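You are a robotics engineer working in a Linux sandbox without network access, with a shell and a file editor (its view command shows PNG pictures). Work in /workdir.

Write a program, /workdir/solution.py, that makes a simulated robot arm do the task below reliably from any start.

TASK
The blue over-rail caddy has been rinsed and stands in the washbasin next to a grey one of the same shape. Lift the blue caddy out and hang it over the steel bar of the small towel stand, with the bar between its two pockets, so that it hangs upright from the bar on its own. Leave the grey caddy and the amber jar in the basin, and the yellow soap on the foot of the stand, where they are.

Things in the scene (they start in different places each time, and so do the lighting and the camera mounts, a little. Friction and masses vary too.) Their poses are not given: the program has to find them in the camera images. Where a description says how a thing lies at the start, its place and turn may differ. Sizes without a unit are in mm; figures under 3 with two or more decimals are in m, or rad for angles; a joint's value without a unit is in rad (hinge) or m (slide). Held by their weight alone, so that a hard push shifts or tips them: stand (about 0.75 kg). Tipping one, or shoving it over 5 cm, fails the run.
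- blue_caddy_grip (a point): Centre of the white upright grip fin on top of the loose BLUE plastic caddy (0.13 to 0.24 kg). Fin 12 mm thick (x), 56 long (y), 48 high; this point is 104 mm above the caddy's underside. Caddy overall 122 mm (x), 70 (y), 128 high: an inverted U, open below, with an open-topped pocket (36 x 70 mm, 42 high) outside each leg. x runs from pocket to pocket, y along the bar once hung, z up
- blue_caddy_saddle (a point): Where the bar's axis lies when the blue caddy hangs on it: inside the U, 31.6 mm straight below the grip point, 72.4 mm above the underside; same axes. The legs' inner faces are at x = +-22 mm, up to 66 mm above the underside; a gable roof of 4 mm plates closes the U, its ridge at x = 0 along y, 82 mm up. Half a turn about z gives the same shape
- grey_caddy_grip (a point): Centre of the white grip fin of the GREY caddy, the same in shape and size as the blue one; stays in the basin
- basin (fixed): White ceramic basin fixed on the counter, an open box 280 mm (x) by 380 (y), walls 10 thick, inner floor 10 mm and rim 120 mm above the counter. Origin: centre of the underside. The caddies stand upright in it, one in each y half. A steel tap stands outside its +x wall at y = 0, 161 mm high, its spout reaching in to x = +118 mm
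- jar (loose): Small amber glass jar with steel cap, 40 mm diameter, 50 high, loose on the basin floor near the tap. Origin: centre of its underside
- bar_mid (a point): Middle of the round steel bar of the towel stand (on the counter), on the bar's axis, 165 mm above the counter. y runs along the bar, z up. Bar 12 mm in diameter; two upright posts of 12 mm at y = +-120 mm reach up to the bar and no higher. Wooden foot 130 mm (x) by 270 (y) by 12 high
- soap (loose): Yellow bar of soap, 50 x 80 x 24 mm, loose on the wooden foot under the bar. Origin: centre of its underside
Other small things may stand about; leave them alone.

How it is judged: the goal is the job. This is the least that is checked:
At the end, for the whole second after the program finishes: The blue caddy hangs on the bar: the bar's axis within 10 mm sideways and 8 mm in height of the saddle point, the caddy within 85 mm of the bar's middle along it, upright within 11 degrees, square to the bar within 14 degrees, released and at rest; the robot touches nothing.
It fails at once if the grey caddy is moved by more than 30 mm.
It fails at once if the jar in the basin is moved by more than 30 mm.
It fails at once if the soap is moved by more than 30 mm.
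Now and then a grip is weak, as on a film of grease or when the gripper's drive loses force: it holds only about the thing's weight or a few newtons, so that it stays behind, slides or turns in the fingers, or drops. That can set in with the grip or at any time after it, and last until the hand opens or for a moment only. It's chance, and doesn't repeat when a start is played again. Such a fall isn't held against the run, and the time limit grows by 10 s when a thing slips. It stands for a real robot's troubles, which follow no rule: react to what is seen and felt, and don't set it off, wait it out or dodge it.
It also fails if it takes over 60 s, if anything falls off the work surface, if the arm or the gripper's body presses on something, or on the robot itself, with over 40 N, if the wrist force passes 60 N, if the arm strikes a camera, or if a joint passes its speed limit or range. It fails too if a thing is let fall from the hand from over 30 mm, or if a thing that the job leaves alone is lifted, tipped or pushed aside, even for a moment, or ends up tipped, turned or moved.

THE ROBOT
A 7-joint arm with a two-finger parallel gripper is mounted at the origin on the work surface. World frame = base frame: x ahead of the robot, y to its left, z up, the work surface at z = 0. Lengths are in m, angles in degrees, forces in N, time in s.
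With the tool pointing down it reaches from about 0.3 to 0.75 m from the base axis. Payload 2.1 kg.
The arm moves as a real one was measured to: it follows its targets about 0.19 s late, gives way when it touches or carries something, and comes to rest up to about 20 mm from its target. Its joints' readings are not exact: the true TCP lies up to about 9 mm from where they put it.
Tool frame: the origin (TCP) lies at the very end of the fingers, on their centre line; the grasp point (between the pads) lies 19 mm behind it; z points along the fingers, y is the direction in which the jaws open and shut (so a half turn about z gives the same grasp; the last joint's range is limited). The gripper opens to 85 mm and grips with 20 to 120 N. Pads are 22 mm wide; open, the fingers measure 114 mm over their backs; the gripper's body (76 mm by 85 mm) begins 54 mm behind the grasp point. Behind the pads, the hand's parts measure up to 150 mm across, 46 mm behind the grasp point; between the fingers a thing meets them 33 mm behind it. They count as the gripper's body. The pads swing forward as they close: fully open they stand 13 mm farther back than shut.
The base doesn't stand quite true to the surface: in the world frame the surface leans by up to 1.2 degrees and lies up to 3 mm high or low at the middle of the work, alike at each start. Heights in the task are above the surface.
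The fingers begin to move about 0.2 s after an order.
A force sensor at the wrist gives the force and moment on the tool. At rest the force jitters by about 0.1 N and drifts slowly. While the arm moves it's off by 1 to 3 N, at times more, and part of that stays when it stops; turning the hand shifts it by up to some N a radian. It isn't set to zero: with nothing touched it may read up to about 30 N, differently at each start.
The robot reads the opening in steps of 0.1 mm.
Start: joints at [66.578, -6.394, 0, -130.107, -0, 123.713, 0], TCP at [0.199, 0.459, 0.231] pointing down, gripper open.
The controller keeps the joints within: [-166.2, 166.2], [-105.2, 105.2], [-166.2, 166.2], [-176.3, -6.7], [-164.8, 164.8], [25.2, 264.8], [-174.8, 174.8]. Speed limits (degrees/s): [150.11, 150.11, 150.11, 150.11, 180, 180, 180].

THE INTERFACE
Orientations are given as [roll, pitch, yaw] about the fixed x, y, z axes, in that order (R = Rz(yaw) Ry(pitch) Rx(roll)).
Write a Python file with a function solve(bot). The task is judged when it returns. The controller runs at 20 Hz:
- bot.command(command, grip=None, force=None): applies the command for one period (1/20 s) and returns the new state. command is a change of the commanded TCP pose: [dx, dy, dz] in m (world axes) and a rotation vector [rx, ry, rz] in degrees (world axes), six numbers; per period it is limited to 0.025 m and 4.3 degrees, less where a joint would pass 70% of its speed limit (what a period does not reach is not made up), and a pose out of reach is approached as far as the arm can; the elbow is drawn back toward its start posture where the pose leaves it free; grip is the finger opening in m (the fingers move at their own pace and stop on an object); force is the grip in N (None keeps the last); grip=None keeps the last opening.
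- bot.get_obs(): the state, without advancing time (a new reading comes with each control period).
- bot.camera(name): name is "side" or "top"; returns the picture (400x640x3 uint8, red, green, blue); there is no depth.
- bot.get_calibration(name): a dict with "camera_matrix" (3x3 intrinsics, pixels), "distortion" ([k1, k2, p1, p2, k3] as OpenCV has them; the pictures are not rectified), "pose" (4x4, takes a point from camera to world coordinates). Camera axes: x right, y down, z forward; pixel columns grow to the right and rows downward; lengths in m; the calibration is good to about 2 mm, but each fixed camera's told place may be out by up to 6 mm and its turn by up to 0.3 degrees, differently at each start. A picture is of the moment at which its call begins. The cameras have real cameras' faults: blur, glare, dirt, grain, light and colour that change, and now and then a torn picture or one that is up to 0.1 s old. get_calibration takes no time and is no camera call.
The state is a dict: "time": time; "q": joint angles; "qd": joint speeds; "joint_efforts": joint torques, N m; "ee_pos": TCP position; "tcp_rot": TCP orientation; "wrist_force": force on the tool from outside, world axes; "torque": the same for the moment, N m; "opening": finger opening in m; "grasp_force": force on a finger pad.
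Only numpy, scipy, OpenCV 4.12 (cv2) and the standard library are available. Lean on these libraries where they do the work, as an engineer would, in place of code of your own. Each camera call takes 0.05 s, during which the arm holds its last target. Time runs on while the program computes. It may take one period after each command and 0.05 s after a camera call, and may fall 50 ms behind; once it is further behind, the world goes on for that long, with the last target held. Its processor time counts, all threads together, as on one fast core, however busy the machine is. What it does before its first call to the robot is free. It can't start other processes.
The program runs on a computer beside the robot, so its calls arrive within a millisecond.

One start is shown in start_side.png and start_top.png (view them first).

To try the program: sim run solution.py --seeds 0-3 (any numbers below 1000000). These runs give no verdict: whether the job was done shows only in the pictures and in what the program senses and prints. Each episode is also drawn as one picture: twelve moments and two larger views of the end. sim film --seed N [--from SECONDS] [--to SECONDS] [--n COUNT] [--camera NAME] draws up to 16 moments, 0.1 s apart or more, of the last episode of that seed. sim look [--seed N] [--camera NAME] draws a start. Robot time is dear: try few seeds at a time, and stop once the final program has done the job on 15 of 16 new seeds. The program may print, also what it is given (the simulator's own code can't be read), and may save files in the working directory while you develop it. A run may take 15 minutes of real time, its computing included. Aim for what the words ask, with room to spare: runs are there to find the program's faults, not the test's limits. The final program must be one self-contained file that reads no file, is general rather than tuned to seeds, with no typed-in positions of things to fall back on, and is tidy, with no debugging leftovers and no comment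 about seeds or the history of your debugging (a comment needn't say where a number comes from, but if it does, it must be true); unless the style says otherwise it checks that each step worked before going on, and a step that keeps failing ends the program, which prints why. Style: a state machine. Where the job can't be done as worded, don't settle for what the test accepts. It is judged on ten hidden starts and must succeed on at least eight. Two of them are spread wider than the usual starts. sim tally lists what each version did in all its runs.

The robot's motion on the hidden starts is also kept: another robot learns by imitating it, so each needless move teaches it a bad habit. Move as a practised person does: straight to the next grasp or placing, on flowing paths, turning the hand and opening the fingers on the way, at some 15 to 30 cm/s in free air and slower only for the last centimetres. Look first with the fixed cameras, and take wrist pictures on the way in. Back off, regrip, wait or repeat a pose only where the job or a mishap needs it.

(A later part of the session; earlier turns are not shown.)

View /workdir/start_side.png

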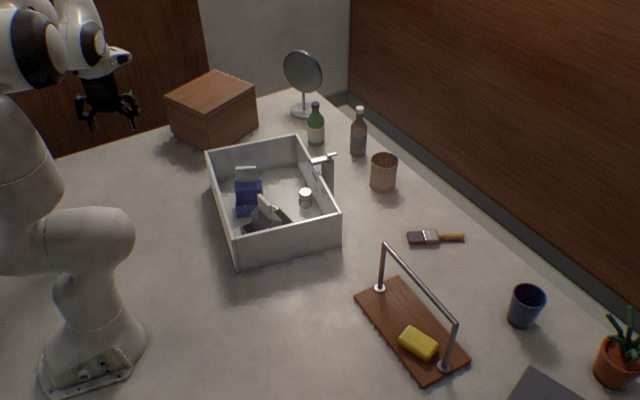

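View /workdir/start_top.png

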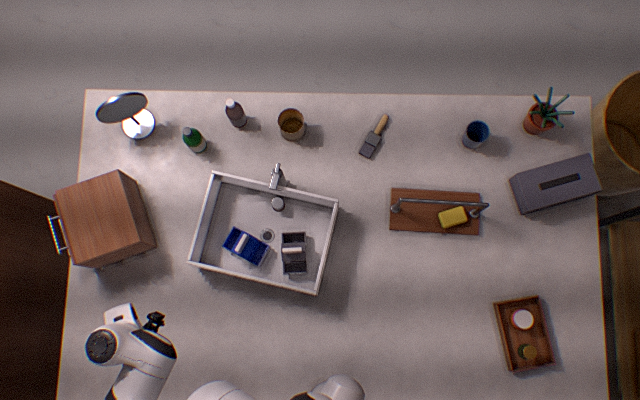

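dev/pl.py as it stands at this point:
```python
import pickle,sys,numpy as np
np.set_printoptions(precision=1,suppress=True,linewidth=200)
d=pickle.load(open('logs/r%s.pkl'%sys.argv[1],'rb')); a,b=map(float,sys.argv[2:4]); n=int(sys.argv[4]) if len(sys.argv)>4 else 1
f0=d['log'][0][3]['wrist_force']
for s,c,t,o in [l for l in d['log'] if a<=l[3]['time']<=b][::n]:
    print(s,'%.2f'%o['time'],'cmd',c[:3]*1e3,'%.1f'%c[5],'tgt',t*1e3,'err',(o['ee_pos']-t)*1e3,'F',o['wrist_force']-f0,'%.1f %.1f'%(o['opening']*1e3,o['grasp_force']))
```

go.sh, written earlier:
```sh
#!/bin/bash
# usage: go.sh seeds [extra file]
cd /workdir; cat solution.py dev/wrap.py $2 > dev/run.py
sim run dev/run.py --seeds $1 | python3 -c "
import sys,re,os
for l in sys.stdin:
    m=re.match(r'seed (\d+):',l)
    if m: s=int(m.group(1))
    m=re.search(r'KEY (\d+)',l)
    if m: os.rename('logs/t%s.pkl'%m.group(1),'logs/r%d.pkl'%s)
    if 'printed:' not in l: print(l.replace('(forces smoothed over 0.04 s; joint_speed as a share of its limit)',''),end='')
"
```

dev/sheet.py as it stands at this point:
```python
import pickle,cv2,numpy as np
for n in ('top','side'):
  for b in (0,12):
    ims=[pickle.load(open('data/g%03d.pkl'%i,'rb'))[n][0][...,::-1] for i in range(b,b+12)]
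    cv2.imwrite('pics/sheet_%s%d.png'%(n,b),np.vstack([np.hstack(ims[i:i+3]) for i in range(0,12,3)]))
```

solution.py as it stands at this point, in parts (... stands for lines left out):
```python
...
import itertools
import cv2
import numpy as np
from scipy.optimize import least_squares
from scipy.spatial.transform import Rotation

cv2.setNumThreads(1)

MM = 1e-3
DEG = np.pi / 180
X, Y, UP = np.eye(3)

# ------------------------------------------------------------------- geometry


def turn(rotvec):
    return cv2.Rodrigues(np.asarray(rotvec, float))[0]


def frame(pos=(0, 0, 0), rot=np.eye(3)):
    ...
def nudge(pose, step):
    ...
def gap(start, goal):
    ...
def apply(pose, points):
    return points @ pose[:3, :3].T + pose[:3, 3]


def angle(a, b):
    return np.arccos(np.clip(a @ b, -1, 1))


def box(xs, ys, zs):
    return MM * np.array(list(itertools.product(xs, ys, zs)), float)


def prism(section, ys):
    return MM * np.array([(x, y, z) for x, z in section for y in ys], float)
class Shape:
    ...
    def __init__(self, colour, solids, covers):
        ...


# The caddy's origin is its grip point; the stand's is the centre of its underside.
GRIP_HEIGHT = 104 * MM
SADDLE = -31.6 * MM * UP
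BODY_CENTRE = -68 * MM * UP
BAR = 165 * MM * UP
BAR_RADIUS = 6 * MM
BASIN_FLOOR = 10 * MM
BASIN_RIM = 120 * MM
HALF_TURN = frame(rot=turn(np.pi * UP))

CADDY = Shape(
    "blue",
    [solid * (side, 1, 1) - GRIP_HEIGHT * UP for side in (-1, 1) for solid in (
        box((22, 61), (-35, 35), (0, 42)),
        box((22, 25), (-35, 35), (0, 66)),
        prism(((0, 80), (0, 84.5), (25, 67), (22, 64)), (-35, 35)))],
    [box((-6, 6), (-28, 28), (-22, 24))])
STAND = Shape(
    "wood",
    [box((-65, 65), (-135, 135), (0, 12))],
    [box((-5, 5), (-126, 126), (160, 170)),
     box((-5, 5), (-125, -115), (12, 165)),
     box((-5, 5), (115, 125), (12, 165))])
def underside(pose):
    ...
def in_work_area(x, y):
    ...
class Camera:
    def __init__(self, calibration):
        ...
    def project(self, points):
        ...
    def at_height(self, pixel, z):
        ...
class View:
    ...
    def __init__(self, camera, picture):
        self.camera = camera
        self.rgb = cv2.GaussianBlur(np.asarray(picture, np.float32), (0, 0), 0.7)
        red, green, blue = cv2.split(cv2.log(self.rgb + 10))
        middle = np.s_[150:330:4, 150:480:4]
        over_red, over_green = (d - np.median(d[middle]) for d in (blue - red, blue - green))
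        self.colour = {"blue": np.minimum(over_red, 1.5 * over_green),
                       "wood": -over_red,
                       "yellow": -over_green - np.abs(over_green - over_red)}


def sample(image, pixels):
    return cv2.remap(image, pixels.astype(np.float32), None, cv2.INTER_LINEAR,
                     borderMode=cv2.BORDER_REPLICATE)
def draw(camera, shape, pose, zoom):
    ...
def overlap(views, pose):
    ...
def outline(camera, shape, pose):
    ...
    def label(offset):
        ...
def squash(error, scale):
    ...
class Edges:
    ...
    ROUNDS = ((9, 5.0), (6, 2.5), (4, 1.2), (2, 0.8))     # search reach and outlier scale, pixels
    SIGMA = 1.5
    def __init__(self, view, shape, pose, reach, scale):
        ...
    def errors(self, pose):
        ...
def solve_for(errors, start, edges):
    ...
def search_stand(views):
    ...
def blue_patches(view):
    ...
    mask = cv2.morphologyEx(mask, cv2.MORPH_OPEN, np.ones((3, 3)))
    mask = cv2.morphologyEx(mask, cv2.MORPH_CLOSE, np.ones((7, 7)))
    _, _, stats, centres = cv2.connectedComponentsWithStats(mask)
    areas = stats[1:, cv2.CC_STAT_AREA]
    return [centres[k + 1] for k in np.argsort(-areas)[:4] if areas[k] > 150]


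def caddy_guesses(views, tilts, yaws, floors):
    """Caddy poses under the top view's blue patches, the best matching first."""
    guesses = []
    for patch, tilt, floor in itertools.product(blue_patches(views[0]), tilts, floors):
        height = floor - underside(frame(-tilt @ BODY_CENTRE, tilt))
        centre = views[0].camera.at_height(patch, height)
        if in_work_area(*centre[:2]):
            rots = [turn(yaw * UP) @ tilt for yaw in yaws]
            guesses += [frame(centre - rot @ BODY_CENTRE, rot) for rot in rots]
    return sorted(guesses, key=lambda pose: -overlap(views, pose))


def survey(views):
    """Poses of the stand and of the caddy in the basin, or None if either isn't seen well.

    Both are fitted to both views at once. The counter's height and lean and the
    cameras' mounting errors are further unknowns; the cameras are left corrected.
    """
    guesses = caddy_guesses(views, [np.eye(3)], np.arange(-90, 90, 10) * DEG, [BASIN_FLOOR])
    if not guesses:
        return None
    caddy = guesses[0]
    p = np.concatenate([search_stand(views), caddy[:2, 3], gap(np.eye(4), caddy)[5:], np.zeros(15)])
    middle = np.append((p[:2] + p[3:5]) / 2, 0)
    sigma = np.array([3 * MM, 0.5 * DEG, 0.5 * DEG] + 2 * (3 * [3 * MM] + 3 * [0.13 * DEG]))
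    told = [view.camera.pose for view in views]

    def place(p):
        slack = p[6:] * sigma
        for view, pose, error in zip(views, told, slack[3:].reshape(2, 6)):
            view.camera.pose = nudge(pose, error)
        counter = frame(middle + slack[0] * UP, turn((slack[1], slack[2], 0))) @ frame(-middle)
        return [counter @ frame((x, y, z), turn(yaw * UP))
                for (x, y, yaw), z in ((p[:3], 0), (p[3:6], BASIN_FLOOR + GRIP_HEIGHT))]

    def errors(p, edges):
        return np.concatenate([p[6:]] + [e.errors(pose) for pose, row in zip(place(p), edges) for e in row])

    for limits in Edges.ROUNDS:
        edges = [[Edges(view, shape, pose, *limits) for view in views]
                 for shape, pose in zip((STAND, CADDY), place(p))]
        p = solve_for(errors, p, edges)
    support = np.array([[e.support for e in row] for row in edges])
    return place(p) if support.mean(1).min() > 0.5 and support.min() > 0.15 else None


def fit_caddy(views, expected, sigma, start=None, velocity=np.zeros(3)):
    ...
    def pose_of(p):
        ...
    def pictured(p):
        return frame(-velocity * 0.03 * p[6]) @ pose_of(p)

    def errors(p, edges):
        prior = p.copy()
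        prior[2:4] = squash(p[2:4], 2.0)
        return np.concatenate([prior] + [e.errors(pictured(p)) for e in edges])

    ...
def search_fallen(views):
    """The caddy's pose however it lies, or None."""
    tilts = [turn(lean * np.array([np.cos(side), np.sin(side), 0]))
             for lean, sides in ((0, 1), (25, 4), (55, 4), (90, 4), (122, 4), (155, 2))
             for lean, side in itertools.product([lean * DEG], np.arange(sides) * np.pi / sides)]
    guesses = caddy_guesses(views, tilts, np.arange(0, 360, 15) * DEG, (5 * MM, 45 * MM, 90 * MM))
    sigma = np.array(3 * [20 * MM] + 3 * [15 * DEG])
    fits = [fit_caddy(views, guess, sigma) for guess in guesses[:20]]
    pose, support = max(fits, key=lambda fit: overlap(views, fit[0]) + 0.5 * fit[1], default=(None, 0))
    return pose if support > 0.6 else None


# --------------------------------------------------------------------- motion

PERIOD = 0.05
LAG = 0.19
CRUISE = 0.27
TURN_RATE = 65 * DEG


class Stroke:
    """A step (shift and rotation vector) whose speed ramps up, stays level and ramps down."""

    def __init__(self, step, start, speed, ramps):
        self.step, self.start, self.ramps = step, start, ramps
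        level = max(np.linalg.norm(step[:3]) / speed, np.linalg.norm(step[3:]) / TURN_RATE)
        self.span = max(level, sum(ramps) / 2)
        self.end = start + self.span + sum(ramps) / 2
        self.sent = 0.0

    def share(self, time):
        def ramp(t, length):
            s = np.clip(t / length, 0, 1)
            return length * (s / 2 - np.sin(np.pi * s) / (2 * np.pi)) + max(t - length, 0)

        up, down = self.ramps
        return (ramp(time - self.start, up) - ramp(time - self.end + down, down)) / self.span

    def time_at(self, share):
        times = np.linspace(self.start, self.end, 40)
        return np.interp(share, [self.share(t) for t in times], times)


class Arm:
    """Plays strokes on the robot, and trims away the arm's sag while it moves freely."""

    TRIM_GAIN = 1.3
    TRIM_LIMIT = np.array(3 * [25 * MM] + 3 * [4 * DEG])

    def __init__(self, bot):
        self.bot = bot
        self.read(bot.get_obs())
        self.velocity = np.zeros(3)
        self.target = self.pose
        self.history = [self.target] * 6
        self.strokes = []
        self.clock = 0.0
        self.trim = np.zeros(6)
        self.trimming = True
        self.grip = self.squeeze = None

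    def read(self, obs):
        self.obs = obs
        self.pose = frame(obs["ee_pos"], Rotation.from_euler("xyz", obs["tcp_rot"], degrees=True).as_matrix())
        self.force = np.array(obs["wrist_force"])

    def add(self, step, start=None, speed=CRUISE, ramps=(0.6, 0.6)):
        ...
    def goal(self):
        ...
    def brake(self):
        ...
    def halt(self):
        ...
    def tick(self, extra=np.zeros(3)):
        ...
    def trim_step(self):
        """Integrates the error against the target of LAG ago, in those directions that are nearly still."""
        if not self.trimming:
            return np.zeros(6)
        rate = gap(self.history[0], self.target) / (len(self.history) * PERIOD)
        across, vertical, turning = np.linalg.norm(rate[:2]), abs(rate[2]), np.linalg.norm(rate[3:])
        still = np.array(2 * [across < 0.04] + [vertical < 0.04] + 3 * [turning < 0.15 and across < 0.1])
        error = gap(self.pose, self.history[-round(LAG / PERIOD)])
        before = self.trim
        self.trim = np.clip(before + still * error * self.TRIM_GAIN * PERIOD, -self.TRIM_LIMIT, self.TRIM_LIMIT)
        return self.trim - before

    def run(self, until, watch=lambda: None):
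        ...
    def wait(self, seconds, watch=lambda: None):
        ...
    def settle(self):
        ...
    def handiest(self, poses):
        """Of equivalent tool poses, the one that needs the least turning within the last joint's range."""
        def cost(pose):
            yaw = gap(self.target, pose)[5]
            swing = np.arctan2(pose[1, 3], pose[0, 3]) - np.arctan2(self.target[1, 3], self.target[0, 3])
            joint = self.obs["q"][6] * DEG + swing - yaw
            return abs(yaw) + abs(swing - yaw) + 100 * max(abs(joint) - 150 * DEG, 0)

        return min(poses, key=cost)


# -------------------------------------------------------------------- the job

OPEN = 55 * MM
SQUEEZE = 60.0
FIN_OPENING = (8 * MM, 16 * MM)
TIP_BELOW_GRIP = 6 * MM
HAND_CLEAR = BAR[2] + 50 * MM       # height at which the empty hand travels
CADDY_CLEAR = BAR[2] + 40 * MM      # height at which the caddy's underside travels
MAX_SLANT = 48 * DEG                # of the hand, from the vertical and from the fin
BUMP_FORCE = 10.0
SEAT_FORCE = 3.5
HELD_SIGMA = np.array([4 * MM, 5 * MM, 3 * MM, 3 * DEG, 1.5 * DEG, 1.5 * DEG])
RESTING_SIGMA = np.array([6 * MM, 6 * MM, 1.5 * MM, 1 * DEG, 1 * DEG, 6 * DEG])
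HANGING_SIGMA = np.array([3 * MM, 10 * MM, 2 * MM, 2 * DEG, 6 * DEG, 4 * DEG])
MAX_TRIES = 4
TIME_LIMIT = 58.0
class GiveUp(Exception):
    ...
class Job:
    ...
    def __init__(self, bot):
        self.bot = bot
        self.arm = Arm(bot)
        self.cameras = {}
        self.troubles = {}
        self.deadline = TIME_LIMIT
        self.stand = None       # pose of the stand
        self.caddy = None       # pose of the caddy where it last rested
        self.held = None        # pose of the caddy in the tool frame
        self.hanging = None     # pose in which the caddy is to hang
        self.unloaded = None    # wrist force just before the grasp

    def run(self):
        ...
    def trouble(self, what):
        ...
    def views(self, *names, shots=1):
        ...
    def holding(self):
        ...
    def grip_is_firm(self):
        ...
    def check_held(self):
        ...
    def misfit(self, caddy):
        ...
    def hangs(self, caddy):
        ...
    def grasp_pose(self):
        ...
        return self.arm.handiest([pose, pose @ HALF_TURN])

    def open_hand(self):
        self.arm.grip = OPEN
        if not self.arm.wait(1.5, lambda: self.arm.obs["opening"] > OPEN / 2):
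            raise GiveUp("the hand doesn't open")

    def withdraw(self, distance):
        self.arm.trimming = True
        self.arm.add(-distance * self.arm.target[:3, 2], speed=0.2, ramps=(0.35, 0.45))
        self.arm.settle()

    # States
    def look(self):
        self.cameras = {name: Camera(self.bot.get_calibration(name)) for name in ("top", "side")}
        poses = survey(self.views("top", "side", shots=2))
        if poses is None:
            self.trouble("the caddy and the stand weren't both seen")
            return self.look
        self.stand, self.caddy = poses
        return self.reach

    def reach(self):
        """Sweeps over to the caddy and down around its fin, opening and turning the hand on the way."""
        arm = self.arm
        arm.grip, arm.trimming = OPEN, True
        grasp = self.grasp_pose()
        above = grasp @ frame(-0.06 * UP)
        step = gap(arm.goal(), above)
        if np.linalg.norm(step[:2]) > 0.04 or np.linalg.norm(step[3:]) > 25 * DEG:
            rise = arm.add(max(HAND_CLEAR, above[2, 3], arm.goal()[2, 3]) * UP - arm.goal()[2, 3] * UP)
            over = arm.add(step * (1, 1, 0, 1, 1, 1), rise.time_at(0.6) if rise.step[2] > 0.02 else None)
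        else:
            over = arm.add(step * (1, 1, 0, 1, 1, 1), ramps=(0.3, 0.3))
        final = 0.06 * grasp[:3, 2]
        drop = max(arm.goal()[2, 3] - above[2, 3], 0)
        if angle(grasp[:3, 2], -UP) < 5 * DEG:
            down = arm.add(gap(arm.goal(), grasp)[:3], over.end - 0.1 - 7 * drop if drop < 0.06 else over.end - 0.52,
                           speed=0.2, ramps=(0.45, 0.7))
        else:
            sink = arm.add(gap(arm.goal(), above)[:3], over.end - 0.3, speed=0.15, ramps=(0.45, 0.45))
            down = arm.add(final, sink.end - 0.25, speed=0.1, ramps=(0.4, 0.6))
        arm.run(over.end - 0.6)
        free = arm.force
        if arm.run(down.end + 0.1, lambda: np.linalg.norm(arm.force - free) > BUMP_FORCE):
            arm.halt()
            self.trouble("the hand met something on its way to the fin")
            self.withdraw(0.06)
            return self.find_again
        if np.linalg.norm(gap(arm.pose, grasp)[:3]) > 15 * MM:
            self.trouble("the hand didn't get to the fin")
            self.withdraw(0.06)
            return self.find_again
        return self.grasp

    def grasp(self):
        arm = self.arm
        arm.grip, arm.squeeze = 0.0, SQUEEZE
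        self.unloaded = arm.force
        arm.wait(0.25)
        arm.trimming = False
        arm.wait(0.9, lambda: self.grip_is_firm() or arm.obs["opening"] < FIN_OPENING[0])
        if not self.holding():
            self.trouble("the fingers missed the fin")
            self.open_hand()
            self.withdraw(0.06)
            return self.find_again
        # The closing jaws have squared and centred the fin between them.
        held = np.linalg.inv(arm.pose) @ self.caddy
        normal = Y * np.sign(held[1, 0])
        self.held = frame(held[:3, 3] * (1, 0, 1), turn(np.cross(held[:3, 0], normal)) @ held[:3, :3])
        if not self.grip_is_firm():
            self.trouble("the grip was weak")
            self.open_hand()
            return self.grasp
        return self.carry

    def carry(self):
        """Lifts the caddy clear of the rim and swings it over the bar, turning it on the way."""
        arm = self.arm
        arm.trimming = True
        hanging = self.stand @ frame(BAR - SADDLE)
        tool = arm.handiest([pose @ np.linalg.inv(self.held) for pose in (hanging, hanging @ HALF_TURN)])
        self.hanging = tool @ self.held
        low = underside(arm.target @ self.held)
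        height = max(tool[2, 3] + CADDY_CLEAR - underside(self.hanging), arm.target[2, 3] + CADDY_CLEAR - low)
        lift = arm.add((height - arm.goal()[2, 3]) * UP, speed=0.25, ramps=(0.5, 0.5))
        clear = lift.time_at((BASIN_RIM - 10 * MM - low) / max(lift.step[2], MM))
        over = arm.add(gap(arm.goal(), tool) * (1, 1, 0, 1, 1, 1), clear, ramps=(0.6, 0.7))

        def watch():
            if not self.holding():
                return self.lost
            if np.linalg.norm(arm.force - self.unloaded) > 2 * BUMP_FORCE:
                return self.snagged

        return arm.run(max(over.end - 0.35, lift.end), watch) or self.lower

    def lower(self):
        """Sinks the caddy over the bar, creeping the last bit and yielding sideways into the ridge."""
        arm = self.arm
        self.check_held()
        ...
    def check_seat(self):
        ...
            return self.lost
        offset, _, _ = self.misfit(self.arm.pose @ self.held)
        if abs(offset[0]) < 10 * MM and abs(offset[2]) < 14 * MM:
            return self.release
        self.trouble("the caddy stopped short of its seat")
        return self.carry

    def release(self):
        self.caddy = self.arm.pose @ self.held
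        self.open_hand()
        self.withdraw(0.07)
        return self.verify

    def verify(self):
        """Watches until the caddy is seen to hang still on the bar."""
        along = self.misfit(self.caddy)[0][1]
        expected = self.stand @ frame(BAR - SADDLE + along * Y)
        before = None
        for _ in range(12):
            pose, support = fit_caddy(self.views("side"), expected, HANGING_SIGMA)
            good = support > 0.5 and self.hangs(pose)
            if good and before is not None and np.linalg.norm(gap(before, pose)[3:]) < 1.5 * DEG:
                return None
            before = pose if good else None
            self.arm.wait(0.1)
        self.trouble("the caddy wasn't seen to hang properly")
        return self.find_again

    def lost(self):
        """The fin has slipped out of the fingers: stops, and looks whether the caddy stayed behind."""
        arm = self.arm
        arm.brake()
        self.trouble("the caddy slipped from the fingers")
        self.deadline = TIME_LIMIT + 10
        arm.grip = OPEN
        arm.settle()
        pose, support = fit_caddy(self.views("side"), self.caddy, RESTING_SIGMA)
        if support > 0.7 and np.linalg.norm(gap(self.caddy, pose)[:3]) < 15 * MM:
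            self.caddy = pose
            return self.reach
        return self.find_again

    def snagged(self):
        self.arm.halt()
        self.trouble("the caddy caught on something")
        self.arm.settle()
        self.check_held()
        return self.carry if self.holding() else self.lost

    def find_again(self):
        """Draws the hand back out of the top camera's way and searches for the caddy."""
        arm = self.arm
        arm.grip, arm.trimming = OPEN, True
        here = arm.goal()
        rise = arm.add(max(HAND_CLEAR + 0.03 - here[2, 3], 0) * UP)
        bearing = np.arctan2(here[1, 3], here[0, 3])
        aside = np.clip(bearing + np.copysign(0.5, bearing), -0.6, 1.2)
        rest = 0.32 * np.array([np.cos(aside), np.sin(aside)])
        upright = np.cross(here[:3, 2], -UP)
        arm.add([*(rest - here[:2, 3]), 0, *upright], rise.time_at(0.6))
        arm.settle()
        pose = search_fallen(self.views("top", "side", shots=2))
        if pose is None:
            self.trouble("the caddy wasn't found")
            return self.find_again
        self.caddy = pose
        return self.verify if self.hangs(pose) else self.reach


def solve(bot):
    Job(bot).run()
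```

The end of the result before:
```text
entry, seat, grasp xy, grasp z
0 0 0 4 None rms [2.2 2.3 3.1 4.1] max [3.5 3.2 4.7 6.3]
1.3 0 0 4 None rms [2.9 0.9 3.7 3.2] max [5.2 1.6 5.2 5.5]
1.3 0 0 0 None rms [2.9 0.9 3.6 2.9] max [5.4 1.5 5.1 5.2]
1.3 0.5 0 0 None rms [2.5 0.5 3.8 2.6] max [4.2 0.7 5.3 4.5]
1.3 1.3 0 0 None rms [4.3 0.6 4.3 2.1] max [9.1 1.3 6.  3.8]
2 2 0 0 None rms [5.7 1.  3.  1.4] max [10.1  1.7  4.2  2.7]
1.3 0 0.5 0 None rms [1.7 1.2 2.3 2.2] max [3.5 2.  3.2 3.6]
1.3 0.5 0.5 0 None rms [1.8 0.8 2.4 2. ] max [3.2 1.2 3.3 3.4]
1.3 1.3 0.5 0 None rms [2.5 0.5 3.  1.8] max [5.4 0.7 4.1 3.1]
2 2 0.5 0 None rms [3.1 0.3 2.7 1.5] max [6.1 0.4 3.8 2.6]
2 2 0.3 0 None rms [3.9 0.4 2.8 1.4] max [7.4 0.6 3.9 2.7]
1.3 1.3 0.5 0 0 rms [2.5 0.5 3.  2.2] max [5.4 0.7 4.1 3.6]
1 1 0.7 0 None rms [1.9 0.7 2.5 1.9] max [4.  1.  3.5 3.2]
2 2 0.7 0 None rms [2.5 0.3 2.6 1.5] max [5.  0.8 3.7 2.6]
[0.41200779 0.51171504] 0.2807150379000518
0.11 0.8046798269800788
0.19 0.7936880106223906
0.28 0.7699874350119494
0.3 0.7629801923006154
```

```bash
cd /workdir; sed -i '$d' dev/trim.py; echo 'for a in [(.4,.4,0,5),(.6,.6,0,5),(.8,.8,0,5),(1.2,.4,0,5),(1.0,.5,0,5)]: run(*a)' >> dev/trim.py; python3 dev/trim.py
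```

```text
entry, seat, grasp xy, grasp z
0.4 0.4 0 5 None rms [3.2 2.1 3.3 3.1] max [5.4 3.5 4.3 5. ]
0.6 0.6 0 5 None rms [3.2 1.5 3.9 2.8] max [5.1 2.3 5.4 4.8]
0.8 0.8 0 5 None rms [3.3 1.2 4.4 2.7] max [6.6 2.3 6.1 4.6]
1.2 0.4 0 5 None rms [2.6 0.6 3.7 2.7] max [4.7 0.9 5.2 4.7]
1.0 0.5 0 5 None rms [2.8 0.8 3.8 2.7] max [4.6 1.2 5.3 4.7]
```

```bash
cd /workdir; python3 - <<'E'
s=open('solution.py').read()
def rep(a,b):
    global s
    assert s.count(a)==1,(s.count(a),a); s=s.replace(a,b)
def between(a,b,new):
    global s
    i=s.index(a); j=s.index(b,i); s=s[:i]+new+s[j:]
rep('''def box(xs''','''def align(a, b):
    """The smallest rotation that takes direction a to direction b."""
    return Rotation.align_vectors([b], [a])[0].as_matrix()


def bearing(pose):
    return np.arctan2(pose[1, 3], pose[0, 3])


def box(xs''')
rep("BAR_RADIUS = 6 * MM\n","BAR_TOP = 171 * MM\n")
rep("X, Y, UP = np.eye(3)\n","X, Y, UP = np.eye(3)\nLEVEL = np.array([1, 1, 0, 1, 1, 1])    # a step without its vertical part\n")
s=s.replace("* (1, 1, 0, 1, 1, 1)","* LEVEL")
between("def caddy_guesses","def survey",'''def caddy_guesses(views, tilts, yaws, floors):
    """Caddy poses at the blue patches, resting at any of the floor heights, the best matching first."""
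    guesses = []
    for view in views:
        for patch, tilt, floor in itertools.product(blue_patches(view), tilts, floors):
            centre = view.camera.at_height(patch, floor - underside(frame(-tilt @ BODY_CENTRE, tilt)))
            if in_work_area(*centre[:2]) and all(other.blue_near(centre) for other in views if other is not view):
                rots = [turn(yaw * UP) @ tilt for yaw in yaws]
                guesses += [frame(centre - rot @ BODY_CENTRE, rot) for rot in rots]
    return sorted(guesses, key=lambda pose: -overlap(views, pose))


''')
rep('''np.abs(over_green - over_red)}
''','''np.abs(over_green - over_red)}

    def blue_near(self, point):
        pixel = self.camera.project(point[None])[0]
        return (cv2.getRectSubPix(self.colour["blue"], (21, 21), tuple(pixel)) > 0.12).mean() > 0.1
''')
rep("support.mean(1).min() > 0.5 and support.min() > 0.15 else None","support.max(1).min() > 0.55 and np.abs(p[6:]).max() < 5 else None")
rep('''frame(-velocity * 0.03 * p[6])''','''frame(-velocity * 0.012 * p[6])''')
rep('''        prior[2:4] = squash(p[2:4], 2.0)
''','''        prior[2:4], prior[6] = squash(p[2:4], 2.0), squash(p[6], 1.0)
''')
between("    tilts = [turn(lean","    guesses = caddy",'''    leans = itertools.product(np.array([25, 55, 90, 122, 155]) * DEG, np.array([0, 45, 90, 135]) * DEG)
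    tilts = [np.eye(3)] + [turn(lean * turn(side * UP) @ X) for lean, side in leans]
''')
rep("LAG = 0.19","LAG = 0.2")
rep("    TRIM_GAIN = 1.3\n","    TRIM_GAINS = (1.2, 0.4)     # per second, in directions that are nearly still and in the others\n")
between("        self.velocity = np.zeros(3)","    def read",'''        self.velocity = np.zeros(3)
        self.strokes = []
        self.clock = 0.0
        self.grip = self.squeeze = None
        self.rebase()

    def rebase(self):
        """Takes the pose in which the arm has come to rest as its target."""
        self.target = self.pose
        self.history = [self.target] * 6
        self.trim = np.zeros(6)
        self.trimming = True

''')
rep('''the target of LAG ago, in those directions that are nearly still."""''','''the target of LAG ago."""''')
rep('''        error = gap(self.pose, self.history[-round(LAG / PERIOD)])
        before = self.trim
        self.trim = np.clip(before + still * error * self.TRIM_GAIN * PERIOD, -self.TRIM_LIMIT, self.TRIM_LIMIT)
''','''        error = gap(self.pose, self.history[-1 - round(LAG / PERIOD)])
        before = self.trim
        self.trim = np.clip(before + np.where(still, *self.TRIM_GAINS) * error * PERIOD,
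                            -self.TRIM_LIMIT, self.TRIM_LIMIT)
''')
between("            yaw = gap(self.target, pose)[5]","        return min(poses",'''            rotation = gap(self.target, pose)[3:]
            change = bearing(pose) - bearing(self.target) - rotation[2]
            beyond = abs(self.obs["q"][6] * DEG + change) - 150 * DEG
            return np.linalg.norm(rotation) + abs(change) + 100 * max(beyond, 0)

''')
rep("HAND_CLEAR = BAR[2] + 50 * MM       #","APPROACH = 60 * MM                  # last, straight part of the way to the fin\nHAND_CLEAR = BAR_TOP + 45 * MM      #")
rep("CADDY_CLEAR = BAR[2] + 40 * MM      #","CADDY_CLEAR = BAR_TOP + 34 * MM     #")
rep("BUMP_FORCE = 10.0","EASY_REACH = 0.70\nBUMP_FORCE = 10.0")
rep('''        self.held = None  ''','''        self.match = None       # how well that pose matched the side picture
        self.held = None  ''')
between("        poses = survey(self","    def grasp(self)",'''        views = self.views("top", "side", shots=2)
        poses = survey(views)
        if poses is None:
            self.trouble("the caddy and the stand weren't both seen")
            return self.look
        self.stand, self.caddy = poses
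        self.match = overlap(views[1:], self.caddy)
        return self.reach

    def reach(self):
        """Sweeps over to the caddy and down around its fin, opening and turning the hand on the way."""
        arm = self.arm
        arm.grip, arm.trimming = OPEN, True
        grasp = self.grasp_pose()
        above = grasp @ frame(-APPROACH * UP)
        step = gap(arm.goal(), above) * LEVEL
        if np.linalg.norm(step[:3]) < 0.04 and np.linalg.norm(step[3:]) < 25 * DEG:
            over = arm.add(step, ramps=(0.3, 0.3))
        else:
            over = arm.add(step, self.rise(max(HAND_CLEAR, above[2, 3])))
        sink = arm.add(gap(arm.goal(), above)[:3], over.end - 0.55, speed=0.2, ramps=(0.45, 0.3))
        final = arm.add(APPROACH * grasp[:3, 2], sink.end - 0.3, speed=0.2, ramps=(0.3, 0.6))
        arm.run(sink.start)
        free = arm.force
        if arm.run(final.end + 0.1, lambda: np.linalg.norm(arm.force - free) > BUMP_FORCE):
            arm.halt()
            self.trouble("the hand met something on its way to the fin")
        elif np.linalg.norm(gap(arm.pose, grasp)[:3]) > 15 * MM:
            self.trouble("the hand didn't get to the fin")
        else:
            return self.grasp
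        self.withdraw()
        return self.find_again

''')
between("    def withdraw(self","    # States",'''    def withdraw(self):
        self.arm.trimming = True
        self.arm.add(-0.07 * self.arm.target[:3, 2], speed=0.2, ramps=(0.35, 0.45))
        self.arm.settle()

    def rise(self, height):
        """Raises the hand if it is below the height; returns the time from which it may move sideways."""
        short = height - self.arm.goal()[2, 3]
        return self.arm.add(short * UP).time_at(0.7) if short > 5 * MM else self.arm.clock

    def near_bar(self, pose, distance):
        return np.linalg.norm((pose - self.stand)[:2, 3]) < distance

    def hanging_place(self):
        """The middle of the bar, or a little nearer to the robot if that is a long reach."""
        def reach(pose):
            return max(np.linalg.norm(pose[:2, 3]), EASY_REACH)

        return min((self.stand @ frame(BAR - SADDLE + along * MM * Y) for along in (0, -20, 20, -40, 40)), key=reach)

''')
s=s.replace("self.withdraw(0.06)","self.withdraw()").replace("self.withdraw(0.07)","self.withdraw()")
rep("turn(np.cross(held[:3, 0], normal)) @","align(held[:3, 0], normal) @")
rep("hanging = self.stand @ frame(BAR - SADDLE)\n","hanging = self.hanging_place()\n")
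rep('''        clear = lift.time_at((BASIN_RIM - 10 * MM - low) / max(lift.step[2], MM))
''','''        obstacle = BAR_TOP if self.near_bar(arm.target, 0.2) else BASIN_RIM
        clear = lift.time_at((obstacle - 10 * MM - low) / max(lift.step[2], MM))
''')
rep("over.end - 0.35","over.end - 0.3")
between("    def release(self)","    def snagged",'''    def release(self):
        self.caddy = self.arm.pose @ self.held
        self.open_hand()
        self.withdraw()
        return self.verify

    def verify(self):
        """Watches until the caddy is seen to hang still on the bar."""
        along = self.misfit(self.caddy)[0][1]
        expected = self.stand @ frame(BAR - SADDLE + along * Y)
        names = ("side",) if self.near_bar(self.arm.pose, 0.15) else ("top", "side")
        before, doubts = None, 0
        for _ in range(30):
            pose, support = fit_caddy(self.views(*names), expected, HANGING_SIGMA)
            good = support > 0.45 and self.hangs(pose)
            if good and before is not None and np.linalg.norm(gap(before, pose)[3:]) < 1.5 * DEG:
                return None
            before, doubts = (pose, 0) if good else (None, doubts + 1)
            if doubts == 6:
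                break
            self.arm.wait(0.1)
        self.trouble("the caddy wasn't seen to hang properly")
        return self.find_again

    def lost(self):
        """The fin has slipped out of the fingers: stops, and looks whether the caddy stayed behind."""
        arm = self.arm
        self.deadline = TIME_LIMIT + 10
        self.trouble("the caddy slipped from the fingers")
        arm.grip = OPEN
        if self.near_bar(arm.pose, 0.05) and arm.velocity[2] < 0.02:
            arm.halt()
            self.caddy = arm.pose @ self.held
            self.rise((self.hanging @ np.linalg.inv(self.held))[2, 3] + 0.07)
            arm.settle()
            return self.verify
        arm.brake()
        arm.settle()
        views = self.views("side")
        pose, _ = fit_caddy(views, self.caddy, RESTING_SIGMA)
        if overlap(views, pose) > 0.85 * self.match and np.linalg.norm(gap(self.caddy, pose)[:3]) < 20 * MM:
            self.caddy = pose
            return self.reach
        return self.find_again

''')
between("    def find_again","def solve(bot)",'''    def find_again(self):
        """Swings the hand out of both cameras' way and searches for the caddy."""
        arm = self.arm
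        arm.rebase()
        arm.grip = OPEN
        start = self.rise(HAND_CLEAR + 0.03)
        here = arm.goal()
        swing = min(bearing(here) + 0.7, 1.25) - bearing(here)
        aside = frame(0.33 * turn(bearing(here) * UP) @ X + here[2, 3] * UP, align(here[:3, 2], -UP) @ here[:3, :3])
        arm.add(gap(here, frame(rot=turn(swing * UP)) @ aside), start)
        arm.settle()
        views = self.views("top", "side", shots=2)
        pose = search_fallen(views)
        if pose is None:
            self.trouble("the caddy wasn't found")
            return self.find_again
        self.caddy, self.match = pose, overlap(views[1:], pose)
        return self.verify if self.hangs(pose) else self.reach


''')
open('solution.py','w').write(s)
E
cat > dev/drop.py <<'E'

_st={}
def HOOK(b,g):
    # emulate a lost grip once, at a stage chosen from the calibration
    if 'done' in _st: return g
    a=b.job.arm
    if 'mode' not in _st:
        k='%d'%(abs(b.get_calibration('top')['pose'][0,3])*1e8); _st['mode']=MODES[k]
    if b.state in('carry','lower'):
        _st.setdefault('p0',a.pose[:3,3].copy()); m=_st['mode']
        tot=np.linalg.norm((b.job.stand[:3,3]-_st['p0'])[:2]); f=np.linalg.norm((a.pose[:3,3]-_st['p0'])[:2])/tot
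        go={'stay':True,'lift':a.pose[2,3]-_st['p0'][2]>0.02,'lower':b.state=='lower' and a.velocity[2]<-0.05}.get(m) if isinstance(m,str) else f>m
        if go or 'n' in _st:
            _st['n']=_st.get('n',0)+1
            if _st['n']==1: print('  HOOK',m,a.obs['time'])
            if _st['n']<=(14 if m=='stay' else 5): return 0.0145
            _st['done']=1
    return g
E
cat > dev/modes.py <<'E'
import sys,pickle
m={}
for a in sys.argv[1:]:
    s,v=a.split(':'); d=pickle.load(open('data/g%03d.pkl'%int(s),'rb'))
    m['%d'%(abs(d['top_cal']['pose'][0,3])*1e8)]=float(v) if v[0]=='0' else v
open('dev/hook.py','w').write(open('dev/drop.py').read()+'MODES=%r\n'%m)
E
python3 dev/modes.py 15:stay 16:lift 17:0.45 20:0.4 21:lower; dev/go.sh 15,16,17,20,21 dev/hook.py
```

```text
seed 15: ran (18.01 s, 0.11 s of it while the program computed)
  peaks : {'wrist_N': 5.73, 'joint_speed': 0.26}
      caddy [ 423.4 -301.6  113.8] lean 0 stand [583.7 235.6  -2.6]
      at grasp [0.2 1.9 1.4] q7 -62
      HOOK stay 5.3083
    6.3 s: the caddy slipped from the fingers
      fit lost [-4.4  1.8 -0. ] [-0.1  0.3 -0.5] 0.90
      caddy [ 423.3 -296.8  113.8] lean 0 stand [583.7 235.6  -2.6]
      at grasp [ 1.3  0.1 -2.3] q7 -57
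      fit lower [-6.2  7.1  0.9] [ 1.7  0.5 -0. ] 1.00
      fit check_seat [-0.1  2.2  0.4] [-0.6 -0.3 -0.3] 0.98
      seat [ 1.8 -0.4 -0.2] 1.1 0.0 q7 -66
      fit verify [ 0.1  0.4 -0.2] [-0.5 -0.9 -0.6] 0.93
      fit verify [ 0.2  0.3 -0.2] [-0.4 -0.8 -0.8] 0.98
    Done: the blue caddy hangs on the bar.
    look@0.0 reach@0.3 grasp@4.8 carry@5.3 lost@6.3 reach@6.9 grasp@9.3 carry@9.9 lower@13.0 check_seat@15.0 release@15.2 verify@16.5
    KEY 25329491 min grip 0.0
seed 16: ran (14.69 s, 0.14 s of it while the program computed)
  peaks : {'wrist_N': 5.2, 'joint_speed': 0.22}
      caddy [493.1 233.  113.7] lean 0 stand [ 448.2 -223.7    2. ]
      at grasp [-0.9 -0.  -0.7] q7 -16
      HOOK lift 4.3917
    4.4 s: the caddy slipped from the fingers
      fit lost [-5.6  0.3  0.1] [-0.1  0.3  0.4] 0.95
      caddy [489.9 237.5 113.8] lean 1 stand [ 448.2 -223.7    2. ]
      at grasp [-0.   2.3 -0.6] q7 -14
      fit lower [-1.3  2.9 -0.7] [-1.3  0.2  0.6] 1.00
      fit check_seat [ 0.4  0.4 -0.5] [ 0.1  0.  -0.4] 0.97
      seat [-1.7 -0.4  2.2] 0.8 0.6 q7 32
      fit verify [-0.6  0.6 -0.2] [ 0.  -0.2 -0.1] 0.96
      fit verify [-0.4  0.5 -0.2] [ 0.1 -0.2 -0.1] 0.96
    Done: the blue caddy hangs on the bar.
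    look@0.0 reach@0.3 grasp@3.2 carry@3.8 lost@4.4 reach@5.0 grasp@6.5 carry@7.1 lower@9.8 check_seat@11.7 release@11.8 verify@13.2
    KEY 25677143 min grip 0.0
seed 17: ran (21.5 s, 1.25 s of it while the program computed)
  peaks : {'wrist_N': 5.31, 'joint_speed': 0.44}
      caddy [ 439.7 -126.3  113.4] lean 0 stand [490.6 195.   -1.7]
      at grasp [ 0.7  1.1 -0.2] q7 -28
      HOOK 0.45 6.575
    7.1 s: the caddy slipped from the fingers
      fit lost [0. 0. 0.] [ 0. -0.  0.] 0.00
      caddy [281.9 180.1  34.3] lean 88 stand [490.6 195.   -1.7]
      at grasp [ 1.2  4.4 -0.5] q7 -21
      fit lower [ 3.  -5.  -0.3] [-1.6  0.1  0.1] 0.95
      fit check_seat [ 2.1 -0.2 -1.5] [1.2 0.4 0.3] 0.90
      seat [-3.2 -0.1  8. ] 1.0 0.9 q7 -133
      fit verify [0.2 6.1 0.1] [ 0.3  0.6 -0.7] 0.85
      fit verify [0.4 6.3 0.1] [ 0.4  0.6 -0.3] 0.90
    Done: the blue caddy hangs on the bar.
    look@0.0 reach@0.3 grasp@4.2 carry@4.7 lost@7.1 find_again@7.7 reach@11.1 grasp@14.1 carry@14.7 lower@17.1 check_seat@18.5 release@18.6 verify@20.0
    KEY 28381594 min grip 0.0
seed 20: ran (20.37 s, 0.97 s of it while the program computed)
  peaks : {'wrist_N': 8.65, 'joint_speed': 0.28}
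      caddy [409.6 209.1 110.9] lean 1 stand [ 539.9 -328.4    1.1]
      at grasp [ 1.1  1.3 -0.7] q7 -59
      HOOK 0.4 5.6167
    6.2 s: the caddy slipped from the fingers
      fit lost [ 2.5 -0.5  0. ] [-0.  -0.1  1.9] 0.05
      caddy [492.7 -73.1 100.7] lean 4 stand [ 539.9 -328.4    1.1]
      at grasp [ 0.7  0.1 -0.1] q7 -27
      fit lower [-3.1  1.8  1.5] [-1.9  1.  -0.7] 1.00
      fit check_seat [-1.8 -0.9  0.6] [-1.   0.2  0.4] 1.00
      seat [-0.4  1.8  0.3] 1.1 0.3 q7 12
      fit verify [ 0.3 -0.2 -0.1] [ 0.1 -0.6  0.8] 1.00
      fit verify [ 0.1 -0.2 -0.1] [ 0.1 -0.9  0.9] 1.00
    Done: the blue caddy hangs on the bar.
    look@0.0 reach@0.3 grasp@3.1 carry@3.6 lost@6.2 find_again@6.7 reach@10.0 grasp@12.8 carry@13.3 lower@15.3 check_seat@17.4 release@17.5 verify@18.9
    KEY 27825413 min grip 0.0
seed 21: ran (11.82 s, 0.12 s of it while the program computed)
  peaks : {'wrist_N': 16.51, 'joint_speed': 0.28}
      caddy [ 559.  -136.8  113.1] lean 0 stand [491.4 344.9  -1.2]
      at grasp [-1.1  0.7  1.1] q7 -112
      fit lower [-3.6  2.   0.2] [-1.8  0.8 -0.1] 1.00
      HOOK lower 8.375
    8.9 s: the caddy slipped from the fingers
      fit verify [ 1.2 -4.2 -0.4] [-1.3  1.7 -1.5] 0.97
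      fit verify [ 1.1 -4.4 -0.4] [-1.1  1.3 -1.1] 1.00
    Done: the blue caddy hangs on the bar.
    look@0.0 reach@0.3 grasp@4.4 carry@5.0 lower@7.8 lost@8.9 verify@10.3
    KEY 27764213 min grip 0.0
seed 15 drawn, picture: /workdir/pics/film_46_15.png
seed 16 drawn, picture: /workdir/pics/film_46_16.png
seed 17 drawn, picture: /workdir/pics/film_46_17.png
seed 20 drawn, picture: /workdir/pics/film_46_20.png
seed 21 drawn, picture: /workdir/pics/film_46_21.png
5 run
```

View /workdir/pics/film_46_17.png

```bash
cd /workdir; python3 dev/pl.py 21 8.3 9.6; python3 dev/pl.py 15 5.9 9.4 3; python3 dev/pl.py 17 17.9 19; sim tally | tail -3
```

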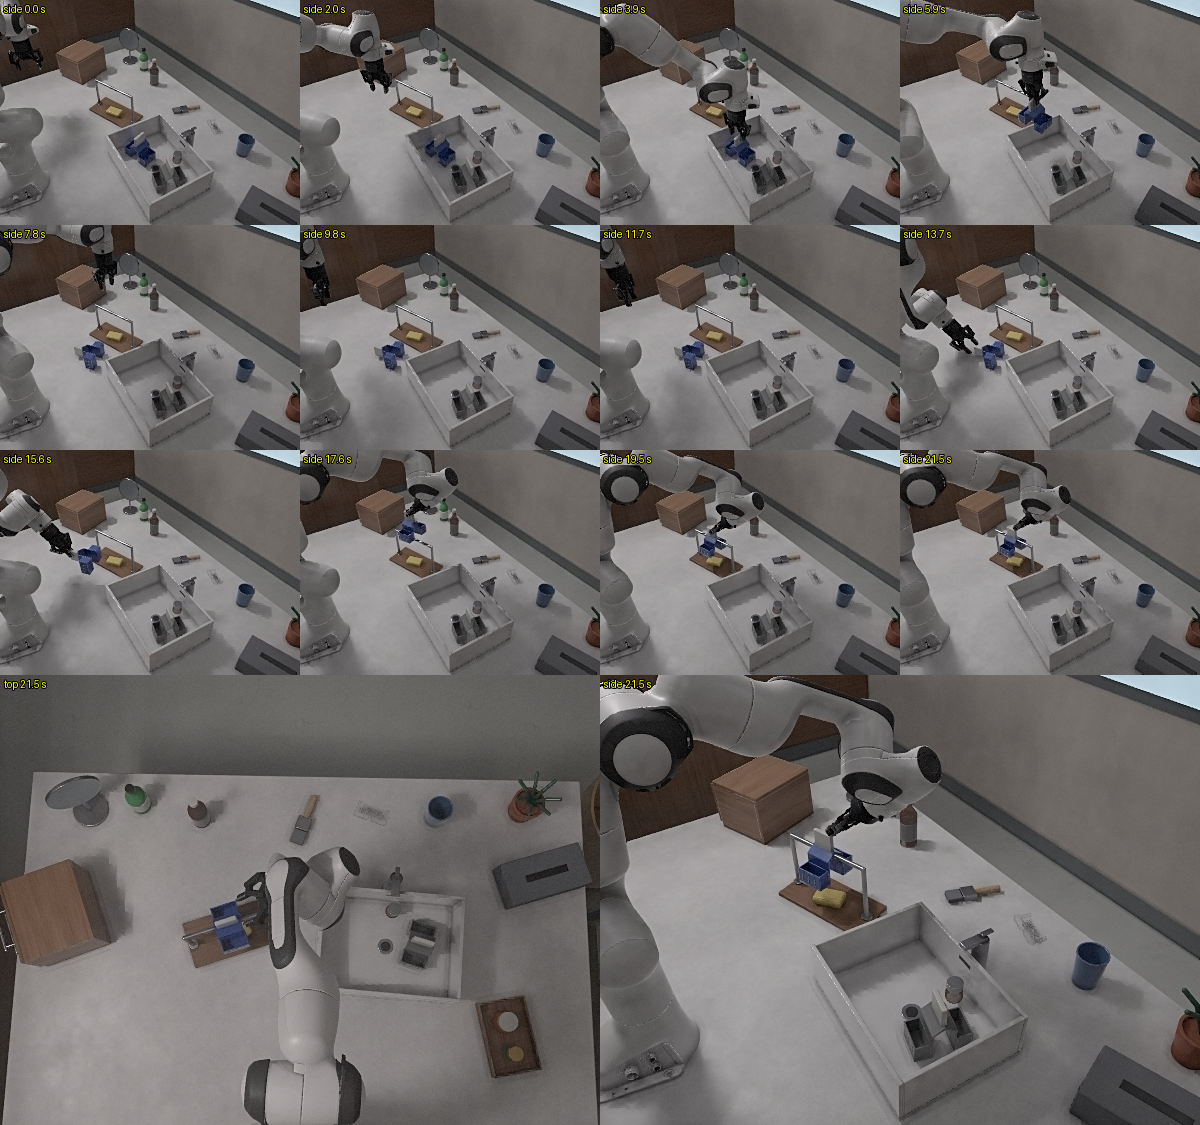

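```text
lower 8.32 cmd [ 0.3  0.3 -6.7] -0.0 tgt [495.1 343.3 268.9] err [-4.6 -5.1 23.4] F [ 0.4 -0.3 -0.7] 11.5 39.8
lower 8.38 cmd [ 0.2  0.4 -7. ] -0.0 tgt [495.1 343.3 262. ] err [-3.  -5.4 27.6] F [ 0.8 -0.3 -1.1] 11.5 39.8
lower 8.43 cmd [ 0.2  0.3 -7. ] -0.0 tgt [495.1 343.3 255. ] err [-1.6 -5.4 30.4] F [ 0.7 -0.2 -0.8] 11.5 39.8
lower 8.47 cmd [ 0.1  0.3 -7.1] -0.0 tgt [495.1 343.3 248. ] err [-0.6 -5.3 32. ] F [-0.1 -0.6 -0.7] 11.5 39.8
lower 8.53 cmd [ 0.   0.3 -7.1] -0.0 tgt [495.1 343.3 241. ] err [-0.  -5.  32.4] F [ 0.  -0.2 -0.6] 11.5 39.8
lower 8.57 cmd [ 0.   0.3 -7.1] 0.0 tgt [495.1 343.3 234. ] err [ 0.3 -4.5 32. ] F [ 0.7 -0.2 -1. ] 11.5 39.8
lower 8.62 cmd [-0.   0.3 -7. ] 0.0 tgt [495.1 343.3 227.1] err [ 0.5 -3.8 31.3] F [ 0.5  0.  -0.4] 14.4 0.0
lower 8.68 cmd [-0.   0.2 -6.6] -0.0 tgt [495.1 343.3 220.6] err [ 0.7 -3.  30.4] F [ 0.4  0.1 -0.8] 14.5 0.0
lower 8.72 cmd [-0.   0.2 -5.9] -0.0 tgt [495.1 343.3 214.7] err [ 0.7 -2.3 29. ] F [ 0.2  0.6 -1.3] 14.5 0.0
lower 8.78 cmd [-0.   0.1 -5.2] -0.0 tgt [495.1 343.3 209.6] err [ 0.6 -1.7 27.1] F [ 0.1  0.3 -0.9] 14.5 0.0
lower 8.82 cmd [-0.   0.1 -4.4] -0.0 tgt [495.1 343.3 205.2] err [ 0.4 -1.3 24.7] F [ 0.1  0.1 -0.4] 14.5 0.0
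lower 8.88 cmd [-0.   0.1 -3.8] -0.0 tgt [495.1 343.3 201.5] err [ 0.2 -1.1 22.1] F [-0.4 -0.  -0.8] 8.6 0.0
lower 8.93 cmd [-0.   0.1 -3.1] -0.0 tgt [495.1 343.3 198.5] err [ 0.2 -0.8 19.6] F [-11.2  -7.   53. ] 1.5 37.4
lost 8.97 cmd [-0.   0.   3.3] -0.0 tgt [495.1 343.3 201.9] err [ 1.9 -0.1 17.3] F [-0.2 -0.3  3.5] 0.1 1.0
lost 9.03 cmd [-0.1  0.   3. ] -0.0 tgt [495.1 343.3 205.4] err [ 2.4 -0.  13.4] F [-1.9 -2.1 11.4] 0.0 6.2
lost 9.07 cmd [-0.1  0.  -0.4] -0.0 tgt [495.1 343.3 205.8] err [ 2.8 -0.1 13.2] F [-0.5 -0.7  6.8] 0.0 3.4
lost 9.12 cmd [-0.2  0.  -0.2] -0.0 tgt [495.1 343.3 206.7] err [ 3.1 -0.2 12.3] F [-0.5 -0.6  7. ] 0.0 3.5
lost 9.18 cmd [-0.2  0.   0.1] -0.0 tgt [495.1 343.3 208. ] err [ 3.3 -0.2 11.1] F [-0.1 -0.2  6.5] 5.9 3.1
lost 9.22 cmd [-0.2  0.   0.8] -0.0 tgt [495.1 343.3 209.8] err [ 3.3 -0.2  9.1] F [0.5 0.6 2.9] 13.3 1.2
lost 9.28 cmd [-0.2  0.   1.6] -0.0 tgt [495.1 343.3 212.2] err [ 2.7 -0.3  5.8] F [0.5 0.4 1.5] 20.8 0.5
lost 9.32 cmd [-0.2  0.   2.2] -0.0 tgt [495.1 343.3 215.2] err [ 1.7 -0.5  1.5] F [0.3 0.4 0.5] 28.3 0.1
lost 9.38 cmd [-0.1  0.   3.2] -0.0 tgt [495.1 343.3 218.6] err [ 0.6 -0.9 -3.4] F [-0.   0.4 -0.2] 35.7 0.0
lost 9.43 cmd [-0.   0.1  3.7] -0.0 tgt [495.1 343.3 222.4] err [-0.3 -1.2 -8.2] F [-0.1  0.  -0.7] 43.3 0.0
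lost 9.47 cmd [0.  0.1 4. ] -0.0 tgt [495.1 343.3 226.5] err [ -0.5  -1.2 -12.5] F [0.3 0.2 0.2] 50.7 0.0
lost 9.53 cmd [0.  0.1 4.2] -0.0 tgt [495.1 343.3 230.7] err [ -0.5  -1.1 -16.6] F [ 0.3  0.3 -0.1] 54.9 0.0
lost 9.57 cmd [0.  0.1 4.2] -0.0 tgt [495.1 343.3 234.9] err [ -0.4  -1.  -20.3] F [ 0.2  0.2 -0.4] 55.0 0.0
carry 5.91 cmd [-0.3  0.1 12.7] -0.1 tgt [ 423.4 -301.6  195.3] err [  5.  -2. -60.] F [-0.3 -0.6 -1.4] 14.5 0.0
carry 6.06 cmd [-0.1  0.7 12.7] 0.0 tgt [ 423.6 -301.   232.8] err [  5.1  -2.1 -58. ] F [0.2 0.  0.1] 14.5 0.0
carry 6.21 cmd [ 0.9  4.2 11.3] 0.5 tgt [ 426.1 -292.6  268.8] err [  2.   -8.7 -49.9] F [-0.1 -0.3  1.1] 14.5 0.0
lost 6.36 cmd [2.1 7.3 8. ] 0.9 tgt [ 432.2 -272.   294.8] err [ -4.  -22.1 -36.2] F [-0.4 -0.4  1.1] 0.0 0.0
lost 6.51 cmd [0.8 2.7 3. ] 0.3 tgt [ 436.3 -258.2  309.9] err [ -3.4 -18.1 -21.5] F [ 0.2 -0.6  0.4] 0.0 0.0
lost 6.66 cmd [-0.1 -0.  -0. ] -0.0 tgt [ 436.7 -256.9  311.3] err [ 1.7 -1.9 -5.1] F [0.3 0.7 1.6] 20.8 0.0
lost 6.81 cmd [-0.2 -0.2  0.1] -0.0 tgt [ 436.7 -256.9  311.3] err [ 2.9  3.5 -0.9] F [0.1 0.4 0.6] 43.3 0.0
reach 7.01 cmd [-0.2 -0.5  0.1] -0.1 tgt [ 436.6 -257.4  311.3] err [ 0.8  2.5 -1.4] F [-0.1 -0.2  0.6] 55.0 0.0
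reach 7.16 cmd [-0.5 -1.5  0.1] -0.2 tgt [ 435.5 -260.5  311.3] err [ 0.5  4.5 -1.5] F [ 0.2 -0.4  0.2] 55.0 0.0
reach 7.31 cmd [-0.8 -2.7  0.1] -0.4 tgt [ 433.2 -267.4  311.3] err [ 1.   9.3 -1.6] F [-0.1 -0.   0.2] 55.0 0.0
reach 7.46 cmd [-1.1 -3.3  0.1] -0.5 tgt [ 430.  -276.9  311.3] err [ 1.3 13.4 -1.2] F [0.1 0.  0.5] 55.0 0.0
reach 7.61 cmd [-0.9 -3.  -0.6] -0.5 tgt [ 426.9 -286.4  310.6] err [ 1.  13.7  0.2] F [-0.2 -0.   0.5] 55.0 0.0
reach 7.76 cmd [-0.6 -1.9 -5. ] -0.3 tgt [ 424.6 -293.3  300.5] err [ 0.  10.3  9.9] F [-0.2 -0.7  0.6] 55.0 0.0
reach 7.91 cmd [ 0.  -0.7 -9.3] -0.1 tgt [ 423.5 -296.5  276.2] err [-3.3  6.4 28.4] F [ 0.1 -0.5  1.1] 55.0 0.0
reach 8.06 cmd [  0.3  -0.1 -10. ] -0.0 tgt [ 423.3 -297.   246.3] err [-4.3  1.8 43.1] F [-0.1  0.1  2.4] 55.0 0.0
reach 8.21 cmd [  0.2   0.  -10.1] -0.0 tgt [ 423.3 -297.   216.3] err [-2.2 -1.3 44.3] F [ 0.1 -0.3  1.1] 55.0 0.0
reach 8.36 cmd [ 0.1  0.1 -9.9] -0.0 tgt [ 423.3 -297.   186.5] err [-1.2 -1.7 40.6] F [-0.8  0.   0.1] 55.0 0.0
reach 8.51 cmd [ 0.1  0.1 -7.8] -0.0 tgt [ 423.3 -297.   160.6] err [-1.5 -1.7 34.9] F [ 0.2 -0.5  0.4] 55.0 0.0
reach 8.66 cmd [ 0.1  0.1 -6.6] -0.0 tgt [ 423.3 -296.9  140.2] err [-2.4 -1.6 28.2] F [-0.1  0.2 -0.3] 55.0 0.0
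reach 8.81 cmd [ 0.2  0.1 -5.3] -0.0 tgt [ 423.3 -296.9  122.7] err [-2.6 -1.1 24.3] F [-0.5 -0.1 -0.9] 55.0 0.0
reach 8.96 cmd [ 0.1  0.  -2.8] 0.0 tgt [ 423.3 -296.8  111.8] err [-2.3 -0.5 17.9] F [-0.2  0.   0.2] 55.0 0.0
reach 9.11 cmd [ 0.1  0.  -0.7] 0.0 tgt [ 423.3 -296.8  108.1] err [-2.  -0.1  9. ] F [ 0.4 -0.1 -0.2] 55.0 0.0
reach 9.26 cmd [ 0.1  0.  -0.1] 0.0 tgt [ 423.3 -296.8  107.8] err [-1.5 -0.1  3. ] F [ 0.1 -0.2  0.1] 55.0 0.0
lower 17.90 cmd [ 0.1  0.1 -7. ] 0.0 tgt [494.2 195.1 238.7] err [-1.3 -1.2 29.6] F [-0.2  0.2 -0.9] 11.0 58.2
lower 17.95 cmd [ 0.1  0.1 -6.9] -0.0 tgt [494.2 195.1 231.8] err [-1.6 -1.2 30.2] F [-0.4  0.7 -1.1] 11.0 58.1
lower 18.00 cmd [ 0.1  0.1 -6.5] -0.0 tgt [494.2 195.1 225.4] err [-1.6 -1.1 29.7] F [ 0.3  0.  -1.2] 11.0 58.1
lower 18.05 cmd [ 0.1  0.1 -5.9] -0.0 tgt [494.2 195.1 219.5] err [-1.4 -1.2 28. ] F [ 0.5 -0.  -1.7] 11.0 58.1
lower 18.10 cmd [ 0.1  0.1 -5.1] -0.0 tgt [494.2 195.1 214.4] err [-1.2 -1.2 25.5] F [ 0.6 -0.3 -1.1] 11.0 58.1
lower 18.15 cmd [ 0.1  0.1 -4.4] -0.0 tgt [494.2 195.1 210.1] err [-1.1 -1.1 22.3] F [ 1.  -0.6 -1.9] 11.0 58.1
lower 18.20 cmd [ 0.1  0.1 -3.7] -0.0 tgt [494.2 195.1 206.4] err [-1.  -1.  18.9] F [-0.  -0.9 -1.6] 11.0 58.1
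lower 18.25 cmd [ 0.1  0.1 -3. ] -0.0 tgt [494.2 195.1 203.4] err [-0.9 -0.9 15.5] F [ 0.2 -0.3 -2. ] 11.0 58.2
lower 18.30 cmd [ 0.1  0.1 -2.4] -0.0 tgt [494.2 195.1 200.9] err [-0.9 -0.7 12.2] F [-0.4  0.2 -1.6] 11.0 58.2
lower 18.35 cmd [ 0.1  0.  -1.8] -0.0 tgt [494.2 195.1 199.1] err [-0.8 -0.6  9.3] F [ 0.1  0.1 -1.8] 11.0 58.2
lower 18.40 cmd [ 0.   0.  -1.4] -0.0 tgt [494.2 195.1 197.7] err [-0.7 -0.5  6.8] F [-0.4  0.2 -1.7] 11.0 58.2
lower 18.45 cmd [ 0.   0.  -1.3] 0.0 tgt [494.2 195.1 196.4] err [-0.5 -0.4  5.1] F [ 0.2 -2.4  1.7] 11.0 58.8
lower 18.50 cmd [ 0.   0.  -1.3] 0.0 tgt [494.2 195.1 195.2] err [-0.9 -0.   5.4] F [-3.5 -1.8  5.4] 11.0 58.5
check_seat 18.55 cmd [0.  0.  1.3] 0.0 tgt [494.2 195.1 196.4] err [-0.8  0.   4.2] F [-2.2 -1.4  3.6] 11.0 58.4
check_seat 18.60 cmd [0.  0.  1.3] 0.0 tgt [494.2 195.1 197.7] err [-0.8 -0.   2.9] F [-2.3 -1.1  3.5] 11.0 58.4
release 18.70 cmd [0. 0. 0.] 0.0 tgt [494.2 195.1 197.7] err [-0.8 -0.1  2.9] F [-2.4 -1.3  2.7] 11.0 58.5
release 18.75 cmd [0. 0. 0.] 0.0 tgt [494.2 195.1 197.7] err [-0.8 -0.1  2.8] F [-2.6 -1.1  2.3] 11.0 58.4
release 18.80 cmd [0. 0. 0.] 0.0 tgt [494.2 195.1 197.7] err [-0.8 -0.1  2.8] F [-2.2 -1.6  2.2] 11.0 58.5
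release 18.85 cmd [0. 0. 0.] 0.0 tgt [494.2 195.1 197.7] err [-0.9  0.   2.8] F [-2.1 -1.3  1.9] 11.0 58.3
release 18.90 cmd [0. 0. 0.] 0.0 tgt [494.2 195.1 197.7] err [-0.3  0.1  2.6] F [ 0.1 -0.1  0.4] 16.9 0.0
release 18.95 cmd [0. 0. 0.] 0.0 tgt [494.2 195.1 197.7] err [0.7 0.4 2.1] F [-0.3 -0.1  0.4] 24.4 0.0
release 19.00 cmd [0. 0. 0.] 0.0 tgt [494.2 195.1 197.7] err [1.4 0.9 1.8] F [-0.2  0.1  0.4] 31.9 0.0
version 5, dev/run.py: 8 runs, on seeds 7-14; peak wrist force 6 N, highest fall 0 mm, largest shift of a thing to be left alone 0 mm
version 6, dev/run.py: 5 runs, on seeds 15-17,20-21; peak wrist force 16 N, highest fall 163 mm, largest shift of a thing to be left alone 12 mm
The program as it stands hasn't run.
```

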